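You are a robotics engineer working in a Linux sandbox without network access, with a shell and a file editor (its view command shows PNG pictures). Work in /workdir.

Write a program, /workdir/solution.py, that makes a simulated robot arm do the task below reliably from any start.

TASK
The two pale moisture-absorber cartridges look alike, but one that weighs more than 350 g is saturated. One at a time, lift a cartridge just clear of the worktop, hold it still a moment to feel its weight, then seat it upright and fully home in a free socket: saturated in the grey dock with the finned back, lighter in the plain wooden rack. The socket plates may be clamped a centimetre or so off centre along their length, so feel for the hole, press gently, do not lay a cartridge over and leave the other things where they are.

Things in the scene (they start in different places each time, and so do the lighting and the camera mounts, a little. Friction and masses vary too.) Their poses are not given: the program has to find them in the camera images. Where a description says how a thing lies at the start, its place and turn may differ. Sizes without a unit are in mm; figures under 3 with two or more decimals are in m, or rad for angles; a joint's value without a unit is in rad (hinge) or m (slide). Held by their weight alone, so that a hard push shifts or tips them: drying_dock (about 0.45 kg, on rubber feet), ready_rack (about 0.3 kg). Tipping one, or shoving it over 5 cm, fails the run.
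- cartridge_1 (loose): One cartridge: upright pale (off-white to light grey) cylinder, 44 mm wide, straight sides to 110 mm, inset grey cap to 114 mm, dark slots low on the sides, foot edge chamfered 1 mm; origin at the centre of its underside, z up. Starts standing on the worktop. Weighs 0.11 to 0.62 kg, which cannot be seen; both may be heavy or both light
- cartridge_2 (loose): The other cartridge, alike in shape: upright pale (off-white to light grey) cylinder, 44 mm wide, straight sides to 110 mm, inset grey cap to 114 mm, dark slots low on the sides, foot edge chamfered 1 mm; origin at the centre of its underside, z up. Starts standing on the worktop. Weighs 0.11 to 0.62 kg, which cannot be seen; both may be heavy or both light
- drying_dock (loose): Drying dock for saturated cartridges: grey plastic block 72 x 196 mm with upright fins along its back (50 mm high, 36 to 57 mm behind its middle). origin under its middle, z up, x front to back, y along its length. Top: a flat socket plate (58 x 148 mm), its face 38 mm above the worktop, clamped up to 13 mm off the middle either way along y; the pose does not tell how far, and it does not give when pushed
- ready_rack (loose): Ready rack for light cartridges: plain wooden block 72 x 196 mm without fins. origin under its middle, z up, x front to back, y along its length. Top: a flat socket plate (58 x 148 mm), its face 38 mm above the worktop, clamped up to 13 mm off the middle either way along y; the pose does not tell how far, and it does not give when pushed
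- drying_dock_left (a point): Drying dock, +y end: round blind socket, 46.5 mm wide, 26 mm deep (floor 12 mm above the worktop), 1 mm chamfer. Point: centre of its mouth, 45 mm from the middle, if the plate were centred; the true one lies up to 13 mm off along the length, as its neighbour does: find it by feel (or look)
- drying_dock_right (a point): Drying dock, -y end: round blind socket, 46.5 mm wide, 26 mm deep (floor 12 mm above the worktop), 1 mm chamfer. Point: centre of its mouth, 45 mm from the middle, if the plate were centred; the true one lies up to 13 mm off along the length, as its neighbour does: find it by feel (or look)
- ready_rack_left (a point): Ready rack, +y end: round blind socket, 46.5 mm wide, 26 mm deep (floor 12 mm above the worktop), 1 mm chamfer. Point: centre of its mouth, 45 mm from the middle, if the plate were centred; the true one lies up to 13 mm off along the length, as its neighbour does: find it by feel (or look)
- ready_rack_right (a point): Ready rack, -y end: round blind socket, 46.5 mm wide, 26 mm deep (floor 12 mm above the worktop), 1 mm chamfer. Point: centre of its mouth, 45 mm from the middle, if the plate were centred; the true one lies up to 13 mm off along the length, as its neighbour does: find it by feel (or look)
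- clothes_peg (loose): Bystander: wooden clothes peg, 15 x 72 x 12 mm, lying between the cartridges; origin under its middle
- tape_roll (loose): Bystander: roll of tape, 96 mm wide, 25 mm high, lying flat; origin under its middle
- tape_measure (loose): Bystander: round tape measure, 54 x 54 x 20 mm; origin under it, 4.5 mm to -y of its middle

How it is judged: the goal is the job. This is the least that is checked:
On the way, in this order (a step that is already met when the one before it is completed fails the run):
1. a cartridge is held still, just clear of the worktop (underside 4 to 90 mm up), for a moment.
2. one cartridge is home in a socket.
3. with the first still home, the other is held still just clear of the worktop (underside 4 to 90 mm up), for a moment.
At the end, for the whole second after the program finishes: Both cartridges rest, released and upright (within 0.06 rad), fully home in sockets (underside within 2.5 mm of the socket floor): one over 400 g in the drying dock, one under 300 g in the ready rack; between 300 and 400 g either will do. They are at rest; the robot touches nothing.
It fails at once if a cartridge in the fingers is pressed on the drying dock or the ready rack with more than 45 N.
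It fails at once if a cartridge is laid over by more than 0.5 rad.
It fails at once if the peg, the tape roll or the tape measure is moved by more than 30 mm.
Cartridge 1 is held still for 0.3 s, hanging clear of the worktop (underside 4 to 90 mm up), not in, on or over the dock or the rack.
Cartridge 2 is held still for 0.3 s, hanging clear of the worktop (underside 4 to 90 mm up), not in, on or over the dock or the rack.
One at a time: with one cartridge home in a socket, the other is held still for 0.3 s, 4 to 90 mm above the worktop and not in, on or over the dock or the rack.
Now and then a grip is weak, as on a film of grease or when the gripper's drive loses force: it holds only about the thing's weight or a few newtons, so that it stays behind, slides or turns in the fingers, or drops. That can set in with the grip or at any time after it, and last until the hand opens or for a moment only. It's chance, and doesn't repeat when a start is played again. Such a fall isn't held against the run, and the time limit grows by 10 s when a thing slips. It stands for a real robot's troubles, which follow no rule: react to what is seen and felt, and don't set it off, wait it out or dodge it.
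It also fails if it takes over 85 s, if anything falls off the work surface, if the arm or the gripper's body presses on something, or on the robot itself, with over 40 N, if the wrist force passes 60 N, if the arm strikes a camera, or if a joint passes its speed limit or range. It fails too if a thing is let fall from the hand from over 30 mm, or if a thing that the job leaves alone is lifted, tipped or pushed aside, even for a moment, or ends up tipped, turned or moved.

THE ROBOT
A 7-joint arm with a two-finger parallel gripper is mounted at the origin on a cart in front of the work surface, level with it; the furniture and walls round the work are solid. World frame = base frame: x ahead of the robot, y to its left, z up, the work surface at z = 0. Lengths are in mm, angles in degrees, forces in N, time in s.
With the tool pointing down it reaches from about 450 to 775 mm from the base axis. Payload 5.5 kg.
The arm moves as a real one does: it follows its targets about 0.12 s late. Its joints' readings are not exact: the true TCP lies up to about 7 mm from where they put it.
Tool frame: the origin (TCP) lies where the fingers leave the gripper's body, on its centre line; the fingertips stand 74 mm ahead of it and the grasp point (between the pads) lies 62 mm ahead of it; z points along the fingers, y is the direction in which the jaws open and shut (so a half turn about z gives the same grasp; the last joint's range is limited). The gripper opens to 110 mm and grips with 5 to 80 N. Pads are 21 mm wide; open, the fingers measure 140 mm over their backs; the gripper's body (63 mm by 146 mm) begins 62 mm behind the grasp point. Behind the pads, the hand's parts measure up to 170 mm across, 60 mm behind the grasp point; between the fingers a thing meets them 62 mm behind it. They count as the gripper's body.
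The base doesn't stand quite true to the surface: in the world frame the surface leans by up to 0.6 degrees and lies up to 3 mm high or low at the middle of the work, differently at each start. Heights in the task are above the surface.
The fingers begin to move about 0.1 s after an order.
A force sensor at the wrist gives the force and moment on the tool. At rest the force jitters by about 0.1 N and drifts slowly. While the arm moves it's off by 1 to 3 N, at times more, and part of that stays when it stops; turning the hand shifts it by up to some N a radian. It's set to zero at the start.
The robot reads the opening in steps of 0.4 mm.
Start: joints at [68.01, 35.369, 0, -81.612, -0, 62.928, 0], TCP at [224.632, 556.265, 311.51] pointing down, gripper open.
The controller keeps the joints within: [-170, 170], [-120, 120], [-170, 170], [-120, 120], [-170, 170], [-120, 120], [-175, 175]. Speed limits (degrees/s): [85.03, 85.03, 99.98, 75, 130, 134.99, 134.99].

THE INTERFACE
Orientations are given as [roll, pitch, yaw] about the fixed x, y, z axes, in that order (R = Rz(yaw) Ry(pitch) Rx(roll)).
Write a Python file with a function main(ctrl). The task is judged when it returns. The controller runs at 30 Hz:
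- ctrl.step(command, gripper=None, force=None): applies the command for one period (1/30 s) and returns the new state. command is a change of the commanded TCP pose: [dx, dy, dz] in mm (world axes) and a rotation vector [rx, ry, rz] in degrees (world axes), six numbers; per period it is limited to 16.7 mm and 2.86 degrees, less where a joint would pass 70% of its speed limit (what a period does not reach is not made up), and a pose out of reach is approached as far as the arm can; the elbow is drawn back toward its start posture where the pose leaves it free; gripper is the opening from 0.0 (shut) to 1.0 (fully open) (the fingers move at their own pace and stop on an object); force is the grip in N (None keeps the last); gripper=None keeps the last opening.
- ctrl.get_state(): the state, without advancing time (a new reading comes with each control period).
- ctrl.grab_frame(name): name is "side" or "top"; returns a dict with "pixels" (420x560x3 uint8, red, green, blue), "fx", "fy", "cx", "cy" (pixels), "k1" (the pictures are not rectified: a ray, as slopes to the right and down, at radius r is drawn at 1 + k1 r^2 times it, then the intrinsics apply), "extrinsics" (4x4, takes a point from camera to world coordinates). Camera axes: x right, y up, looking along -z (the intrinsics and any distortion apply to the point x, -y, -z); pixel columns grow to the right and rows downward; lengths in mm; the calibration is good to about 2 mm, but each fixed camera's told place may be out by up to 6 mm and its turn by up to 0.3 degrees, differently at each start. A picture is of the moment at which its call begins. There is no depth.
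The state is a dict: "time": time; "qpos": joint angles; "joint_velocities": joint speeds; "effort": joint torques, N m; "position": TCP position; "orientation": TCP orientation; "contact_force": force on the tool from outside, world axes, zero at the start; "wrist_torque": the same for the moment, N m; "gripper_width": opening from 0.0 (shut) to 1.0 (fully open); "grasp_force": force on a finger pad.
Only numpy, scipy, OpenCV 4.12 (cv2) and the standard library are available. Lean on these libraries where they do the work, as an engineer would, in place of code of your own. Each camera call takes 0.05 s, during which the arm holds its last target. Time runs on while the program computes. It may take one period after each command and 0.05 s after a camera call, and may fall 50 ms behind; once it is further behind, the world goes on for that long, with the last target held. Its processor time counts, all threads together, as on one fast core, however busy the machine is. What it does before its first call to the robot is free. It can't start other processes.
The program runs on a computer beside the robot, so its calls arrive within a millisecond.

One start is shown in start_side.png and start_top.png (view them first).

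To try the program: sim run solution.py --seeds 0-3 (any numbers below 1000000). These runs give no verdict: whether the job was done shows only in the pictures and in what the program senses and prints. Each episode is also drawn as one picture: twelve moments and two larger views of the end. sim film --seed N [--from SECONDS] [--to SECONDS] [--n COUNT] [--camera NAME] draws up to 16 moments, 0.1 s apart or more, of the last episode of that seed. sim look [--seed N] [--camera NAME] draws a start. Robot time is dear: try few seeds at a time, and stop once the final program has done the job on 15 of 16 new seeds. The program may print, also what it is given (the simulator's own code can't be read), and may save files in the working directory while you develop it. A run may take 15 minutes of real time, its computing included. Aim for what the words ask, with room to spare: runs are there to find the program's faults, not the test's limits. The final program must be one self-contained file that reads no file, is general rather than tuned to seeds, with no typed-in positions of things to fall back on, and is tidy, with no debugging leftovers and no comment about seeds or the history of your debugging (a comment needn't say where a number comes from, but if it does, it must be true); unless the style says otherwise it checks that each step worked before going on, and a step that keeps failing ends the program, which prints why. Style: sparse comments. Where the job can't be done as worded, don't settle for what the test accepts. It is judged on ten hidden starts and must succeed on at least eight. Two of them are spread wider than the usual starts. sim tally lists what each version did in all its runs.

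View /workdir/start_side.png

View /workdir/start_top.png

```bash
cd /workdir; ls -la; sim --help; sim run --help; sim look --help; sim film --help; nproc; python3 -c "import matplotlib; print(matplotlib.__version__)"
```

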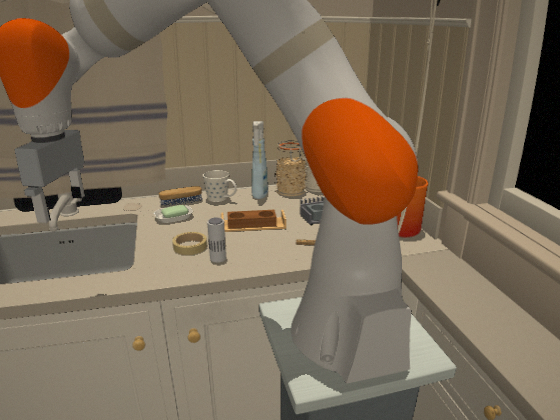

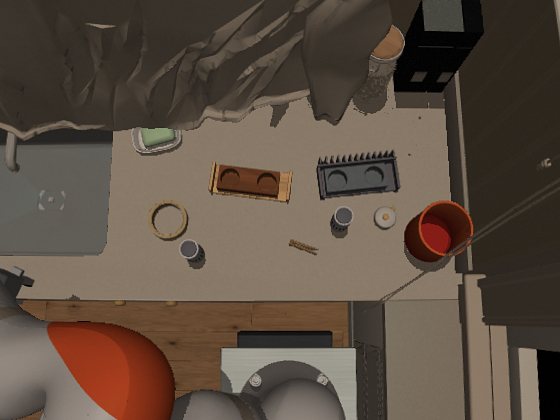

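```text
total 648
drwxr-xr-x  3 agent agent   4096 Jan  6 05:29 .
drwxr-xr-x 23 root  root    4096 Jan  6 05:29 ..
drwxr-xr-x  2 agent agent   4096 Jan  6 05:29 pics
-rw-r--r--  1 agent agent 353483 Jan  1  1970 start_side.png
-rw-r--r--  1 agent agent 294905 Jan  1  1970 start_top.png
usage: sim [-h] {run,look,film,tally} ...

positional arguments:
  {run,look,film,tally}

options:
  -h, --help            show this help message and exit
usage: sim run [-h] [--seeds SEEDS] [--film] program

positional arguments:
  program

options:
  -h, --help     show this help message and exit
  --seeds SEEDS
  --film
usage: sim look [-h] [--seed SEED] [--camera CAMERA]

options:
  -h, --help       show this help message and exit
  --seed SEED
  --camera CAMERA
usage: sim film [-h] [--seed SEED] [--from START] [--to STOP] [--n N]
                [--camera CAMERA]

options:
  -h, --help       show this help message and exit
  --seed SEED
  --from START
  --to STOP
  --n N
  --camera CAMERA
4
Traceback (most recent call last):
  File "<string>", line 1, in <module>
    import matplotlib; print(matplotlib.__version__)
    ^^^^^^^^^^^^^^^^^
ModuleNotFoundError: No module named 'matplotlib'
```

```bash
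cd /workdir; mkdir -p d; cat > grab.py <<'E'
import pickle, numpy as np, time, os
def main(ctrl):
    s=ctrl.get_state()
    f={n:ctrl.grab_frame(n) for n in ('top','side')}
    n=len(os.listdir('/workdir/d'))
    pickle.dump((s,f),open('/workdir/d/f%03d.pkl'%n,'wb'))
    if n==0:
        print(s)
    for k in f: print(k,{a:np.round(b,3).tolist() for a,b in f[k].items() if a!='pixels'})
E
time sim run grab.py --seeds 0-3; ls d pics; sim look --seed 5; sim tally
```

```text
seed 0: ran (1.4 s)
  peaks (forces smoothed over 0.04 s; joint_speed as a share of its limit): {'wrist_N': 0.03, 'joint_speed': 0.0}
  printed:
    {'time': 0.0, 'qpos': array([ 6.80086535e+01,  3.53678919e+01,  2.75427221e-03, -8.16115415e+01,
            5.10177234e-06,  6.29242256e+01,  2.71615135e-03]), 'joint_velocities': array([-0.12479507, -0.05233343, -0.11417305,  0.03251471,  0.05953618,
            0.26210152,  0.02830207]), 'effort': array([-1.51518134e-01, -6.03207435e+01, -6.49917885e-01,  2.46016634e+01,
           -6.59213693e-01,  2.67964049e-02,  4.67849437e-03]), 'position': array([224.62924037, 556.28517795, 311.5220042 ]), 'orientation': array([ 1.79998397e+02,  9.63410472e-02, -1.11991822e+02]), 'contact_force': array([0., 0., 0.]), 'wrist_torque': array([-0.00154582, -0.00099989, -0.00232515]), 'grasp_force': 0.0, 'gripper_width': 1.0016470588235293}
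    top {'fx': 563.161, 'fy': 563.161, 'cx': 280.413, 'cy': 202.933, 'k1': -0.117, 'extrinsics': [[0.003, 0.98, -0.197, 246.295], [-1.0, 0.002, -0.004, 43.797], [-0.003, 0.197, 0.98, 1347.225], [0.0, 0.0, 0.0, 1.0]]}
    side {'fx': 437.017, 'fy': 437.017, 'cx': 278.948, 'cy': 210.482, 'k1': -0.121, 'extrinsics': [[-0.267, 0.387, -0.883, -687.652], [-0.963, -0.129, 0.235, 331.201], [-0.023, 0.913, 0.407, 596.208], [0.0, 0.0, 0.0, 1.0]]}
seed 1: ran (1.4 s)
  peaks (forces smoothed over 0.04 s; joint_speed as a share of its limit): {'wrist_N': 0.03, 'joint_speed': 0.0}
  printed:
    top {'fx': 563.161, 'fy': 563.161, 'cx': 280.413, 'cy': 202.933, 'k1': -0.117, 'extrinsics': [[-0.019, 0.986, -0.165, 256.94], [-1.0, -0.018, 0.007, 41.339], [0.004, 0.165, 0.986, 1341.828], [0.0, 0.0, 0.0, 1.0]]}
    side {'fx': 437.017, 'fy': 437.017, 'cx': 278.948, 'cy': 210.482, 'k1': -0.121, 'extrinsics': [[-0.278, 0.419, -0.864, -665.039], [-0.961, -0.125, 0.248, 339.845], [-0.004, 0.899, 0.437, 624.19], [0.0, 0.0, 0.0, 1.0]]}
seed 2: ran (1.4 s)
  peaks (forces smoothed over 0.04 s; joint_speed as a share of its limit): {'wrist_N': 0.02, 'joint_speed': 0.0}
  printed:
    top {'fx': 563.161, 'fy': 563.161, 'cx': 280.413, 'cy': 202.933, 'k1': -0.117, 'extrinsics': [[-0.029, 0.981, -0.194, 229.702], [-0.999, -0.031, -0.009, 23.587], [-0.015, 0.194, 0.981, 1367.718], [0.0, 0.0, 0.0, 1.0]]}
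    side {'fx': 437.017, 'fy': 437.017, 'cx': 278.948, 'cy': 210.482, 'k1': -0.121, 'extrinsics': [[-0.247, 0.389, -0.888, -666.165], [-0.968, -0.128, 0.213, 330.224], [-0.031, 0.912, 0.408, 609.376], [0.0, 0.0, 0.0, 1.0]]}
seed 3: ran (1.4 s)
  peaks (forces smoothed over 0.04 s; joint_speed as a share of its limit): {'wrist_N': 0.03, 'joint_speed': 0.0}
  printed:
    top {'fx': 563.161, 'fy': 563.161, 'cx': 280.413, 'cy': 202.933, 'k1': -0.117, 'extrinsics': [[-0.012, 0.982, -0.19, 233.847], [-1.0, -0.014, -0.006, 28.735], [-0.008, 0.19, 0.982, 1358.835], [0.0, 0.0, 0.0, 1.0]]}
    side {'fx': 437.017, 'fy': 437.017, 'cx': 278.948, 'cy': 210.482, 'k1': -0.121, 'extrinsics': [[-0.224, 0.402, -0.888, -694.09], [-0.974, -0.069, 0.215, 330.27], [0.025, 0.913, 0.408, 593.358], [0.0, 0.0, 0.0, 1.0]]}
4 run
d:
f000.pkl
f001.pkl
f002.pkl
f003.pkl

pics:
picture: /workdir/pics/look_1.png
version 1, grab.py: 4 runs, on seeds 0-3; peak wrist force 0 N, highest fall 0 mm, largest shift of a thing to be left alone 0 mm
The program as it stands hasn't run.

real	0m4.789s
user	0m0.019s
sys	0m0.005s
```

```bash
cd /workdir; sim run grab.py --seeds 4-23 >/dev/null; cat > mont.py <<'E'
import pickle,cv2,numpy as np,glob
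fs=sorted(glob.glob('d/f*.pkl'))
for k in range(0,len(fs),12):
    ims=[pickle.load(open(f,'rb'))[1]['top']['pixels'][80:320,100:500,::-1] for f in fs[k:k+12]]
    ims=[cv2.resize(i,None,fx=1.6,fy=1.6,interpolation=cv2.INTER_CUBIC) for i in ims]
    cv2.imwrite('m%d.png'%(k//12),np.vstack([np.hstack(ims[i:i+3]) for i in range(0,12,3)]))
E
python3 mont.py; ls d | wc -l
```

View /workdir/m0.png

View /workdir/m1.png

View /workdir/pics/look_1.png

```text
24
```

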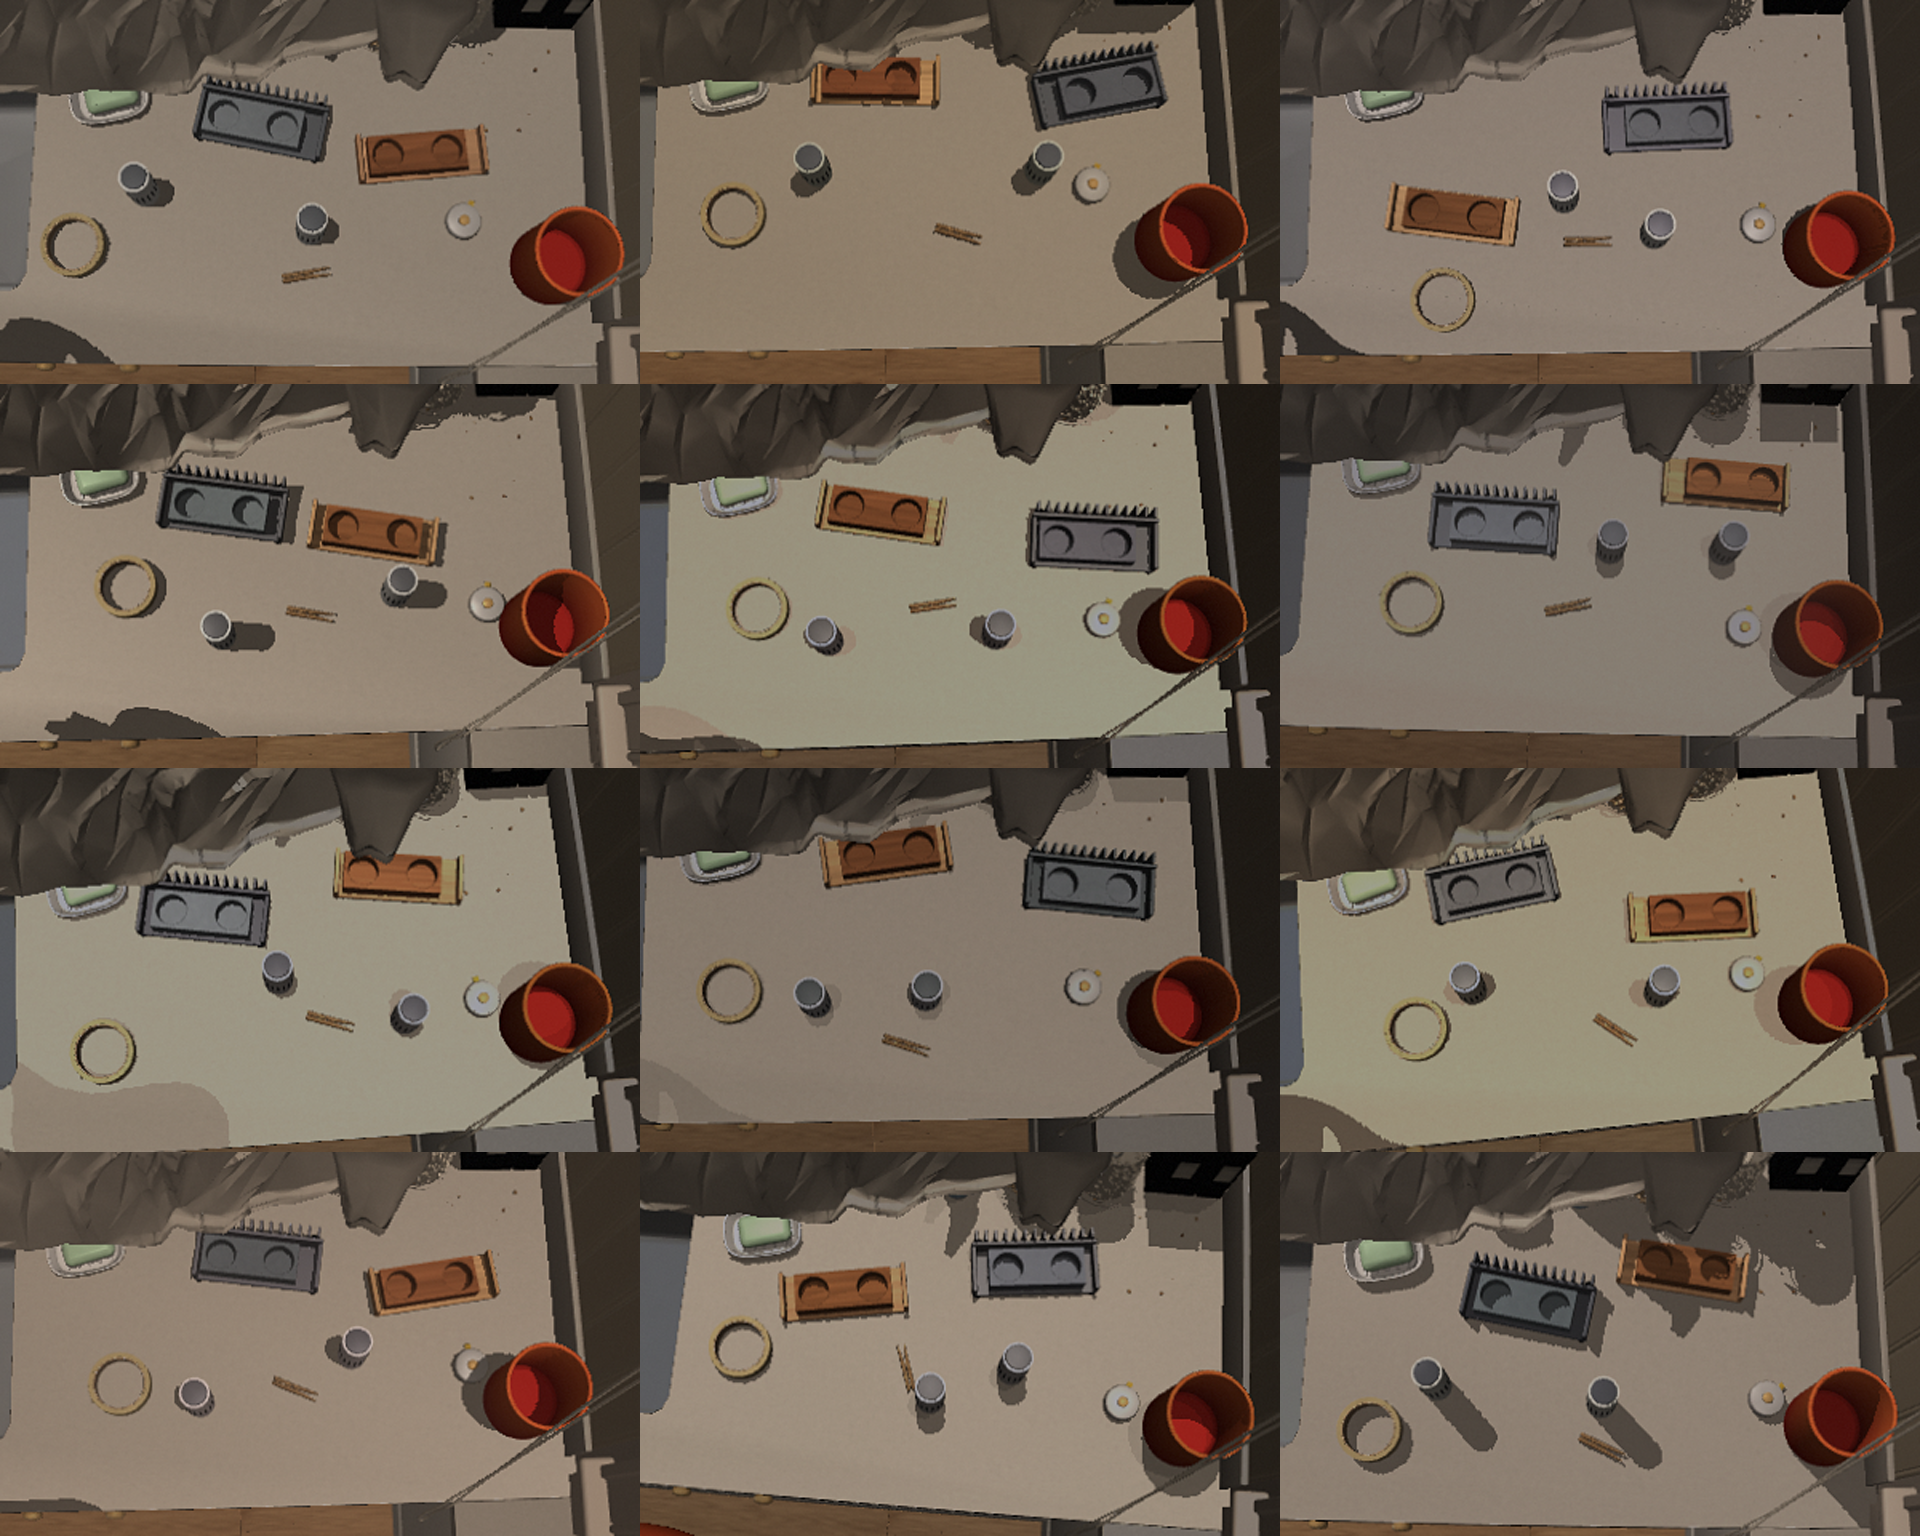

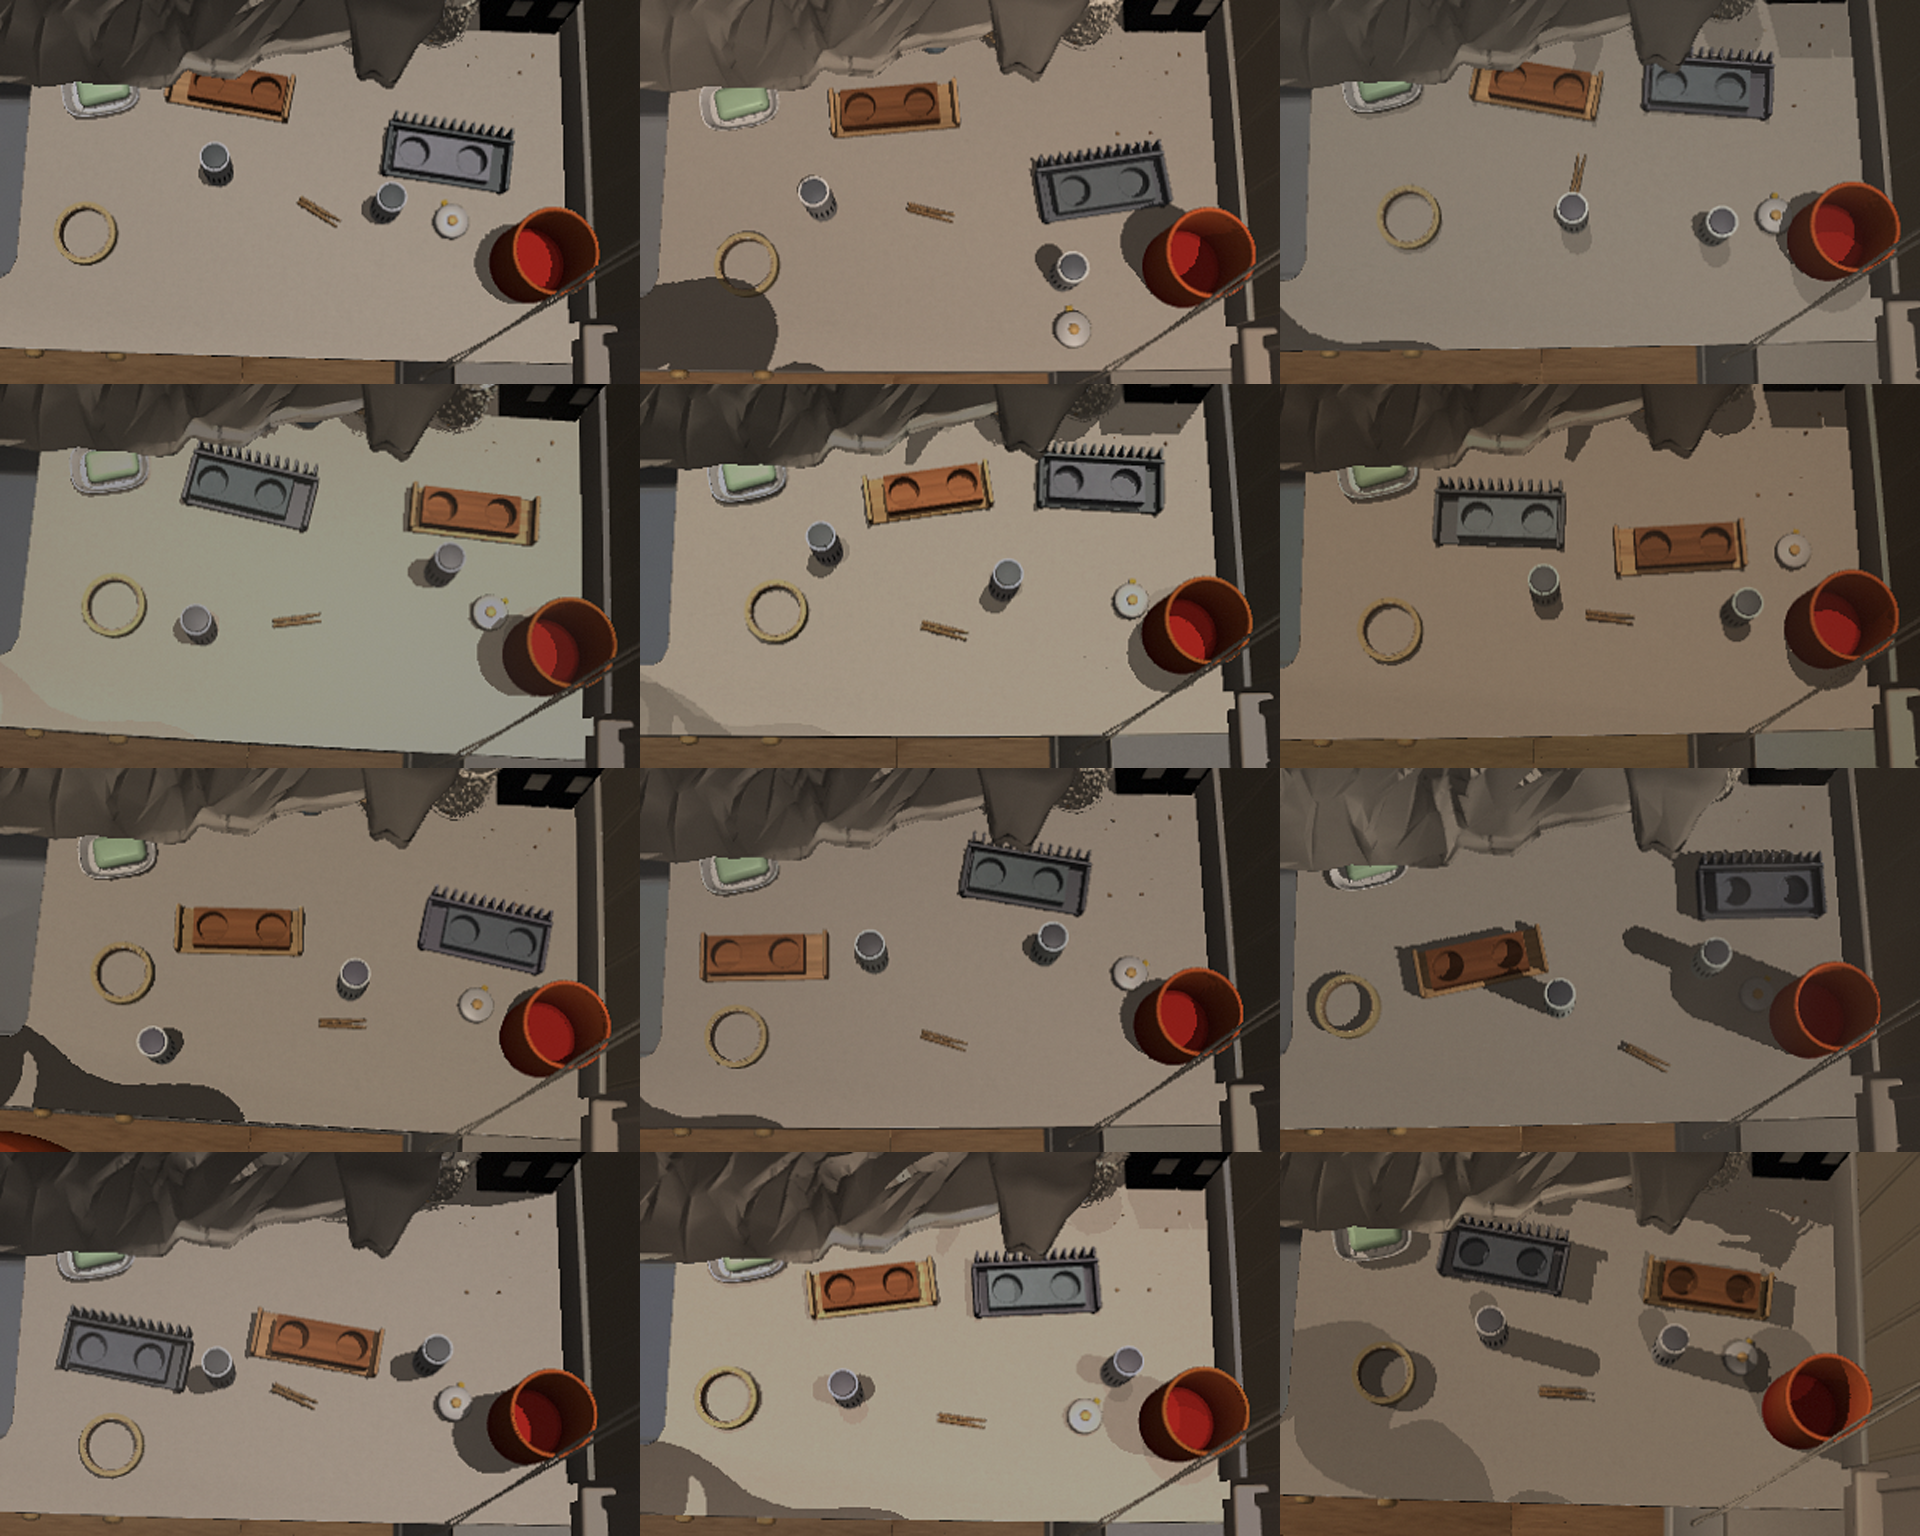

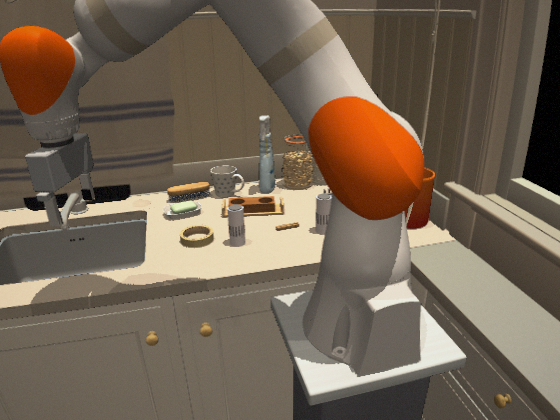

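```bash
cd /workdir; cat > u.py <<'E'
import pickle,cv2,numpy as np,glob
def load(i): return pickle.load(open('/workdir/d/f%03d.pkl'%i,'rb'))[1]
def proj(f,P):
    T=np.array(f['extrinsics']);c=(np.asarray(P,float)-T[:3,3])@T[:3,:3]
    a=c[...,0]/-c[...,2];b=-c[...,1]/-c[...,2];k=1+f['k1']*(a*a+b*b)
    return np.stack([f['fx']*a*k+f['cx'],f['fy']*b*k+f['cy']],-1)
def rect(f,z,x0=850,x1=350,y0=450,y1=-500,s=1):
    X,Y=np.meshgrid(np.arange(x0,x1,-s),np.arange(y0,y1,-s),indexing='ij')
    uv=proj(f,np.stack([X,Y,X*0+z],-1)).astype('f4')
    return cv2.remap(f['pixels'],uv[...,0],uv[...,1],cv2.INTER_CUBIC)[...,::-1].copy()
E
python3 -c "
from u import *
ims=[]
for i in (0,1,4,23):
    r=rect(load(i)['top'],38,s=1)
    for x in range(400,850,100): cv2.putText(r,str(x),(0,850-x),0,.4,(255,255,255)); cv2.line(r,(30,850-x),(50,850-x),(255,255,255))
    for y in range(-400,450,100): cv2.putText(r,str(y),(450-y,490),0,.4,(255,255,255))
    ims.append(r)
cv2.imwrite('a.png',np.vstack([np.hstack(ims[:2]),np.hstack(ims[2:])]))
f=load(0)
a=cv2.resize(f['top']['pixels'][115:265,160:420,::-1],None,fx=7,fy=7,interpolation=cv2.INTER_NEAREST)
b=cv2.resize(f['side']['pixels'][170:280,130:390,::-1],None,fx=7,fy=7,interpolation=cv2.INTER_NEAREST)
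cv2.imwrite('b.png',np.vstack([a,b]))
"
```

View /workdir/a.png

View /workdir/b.png

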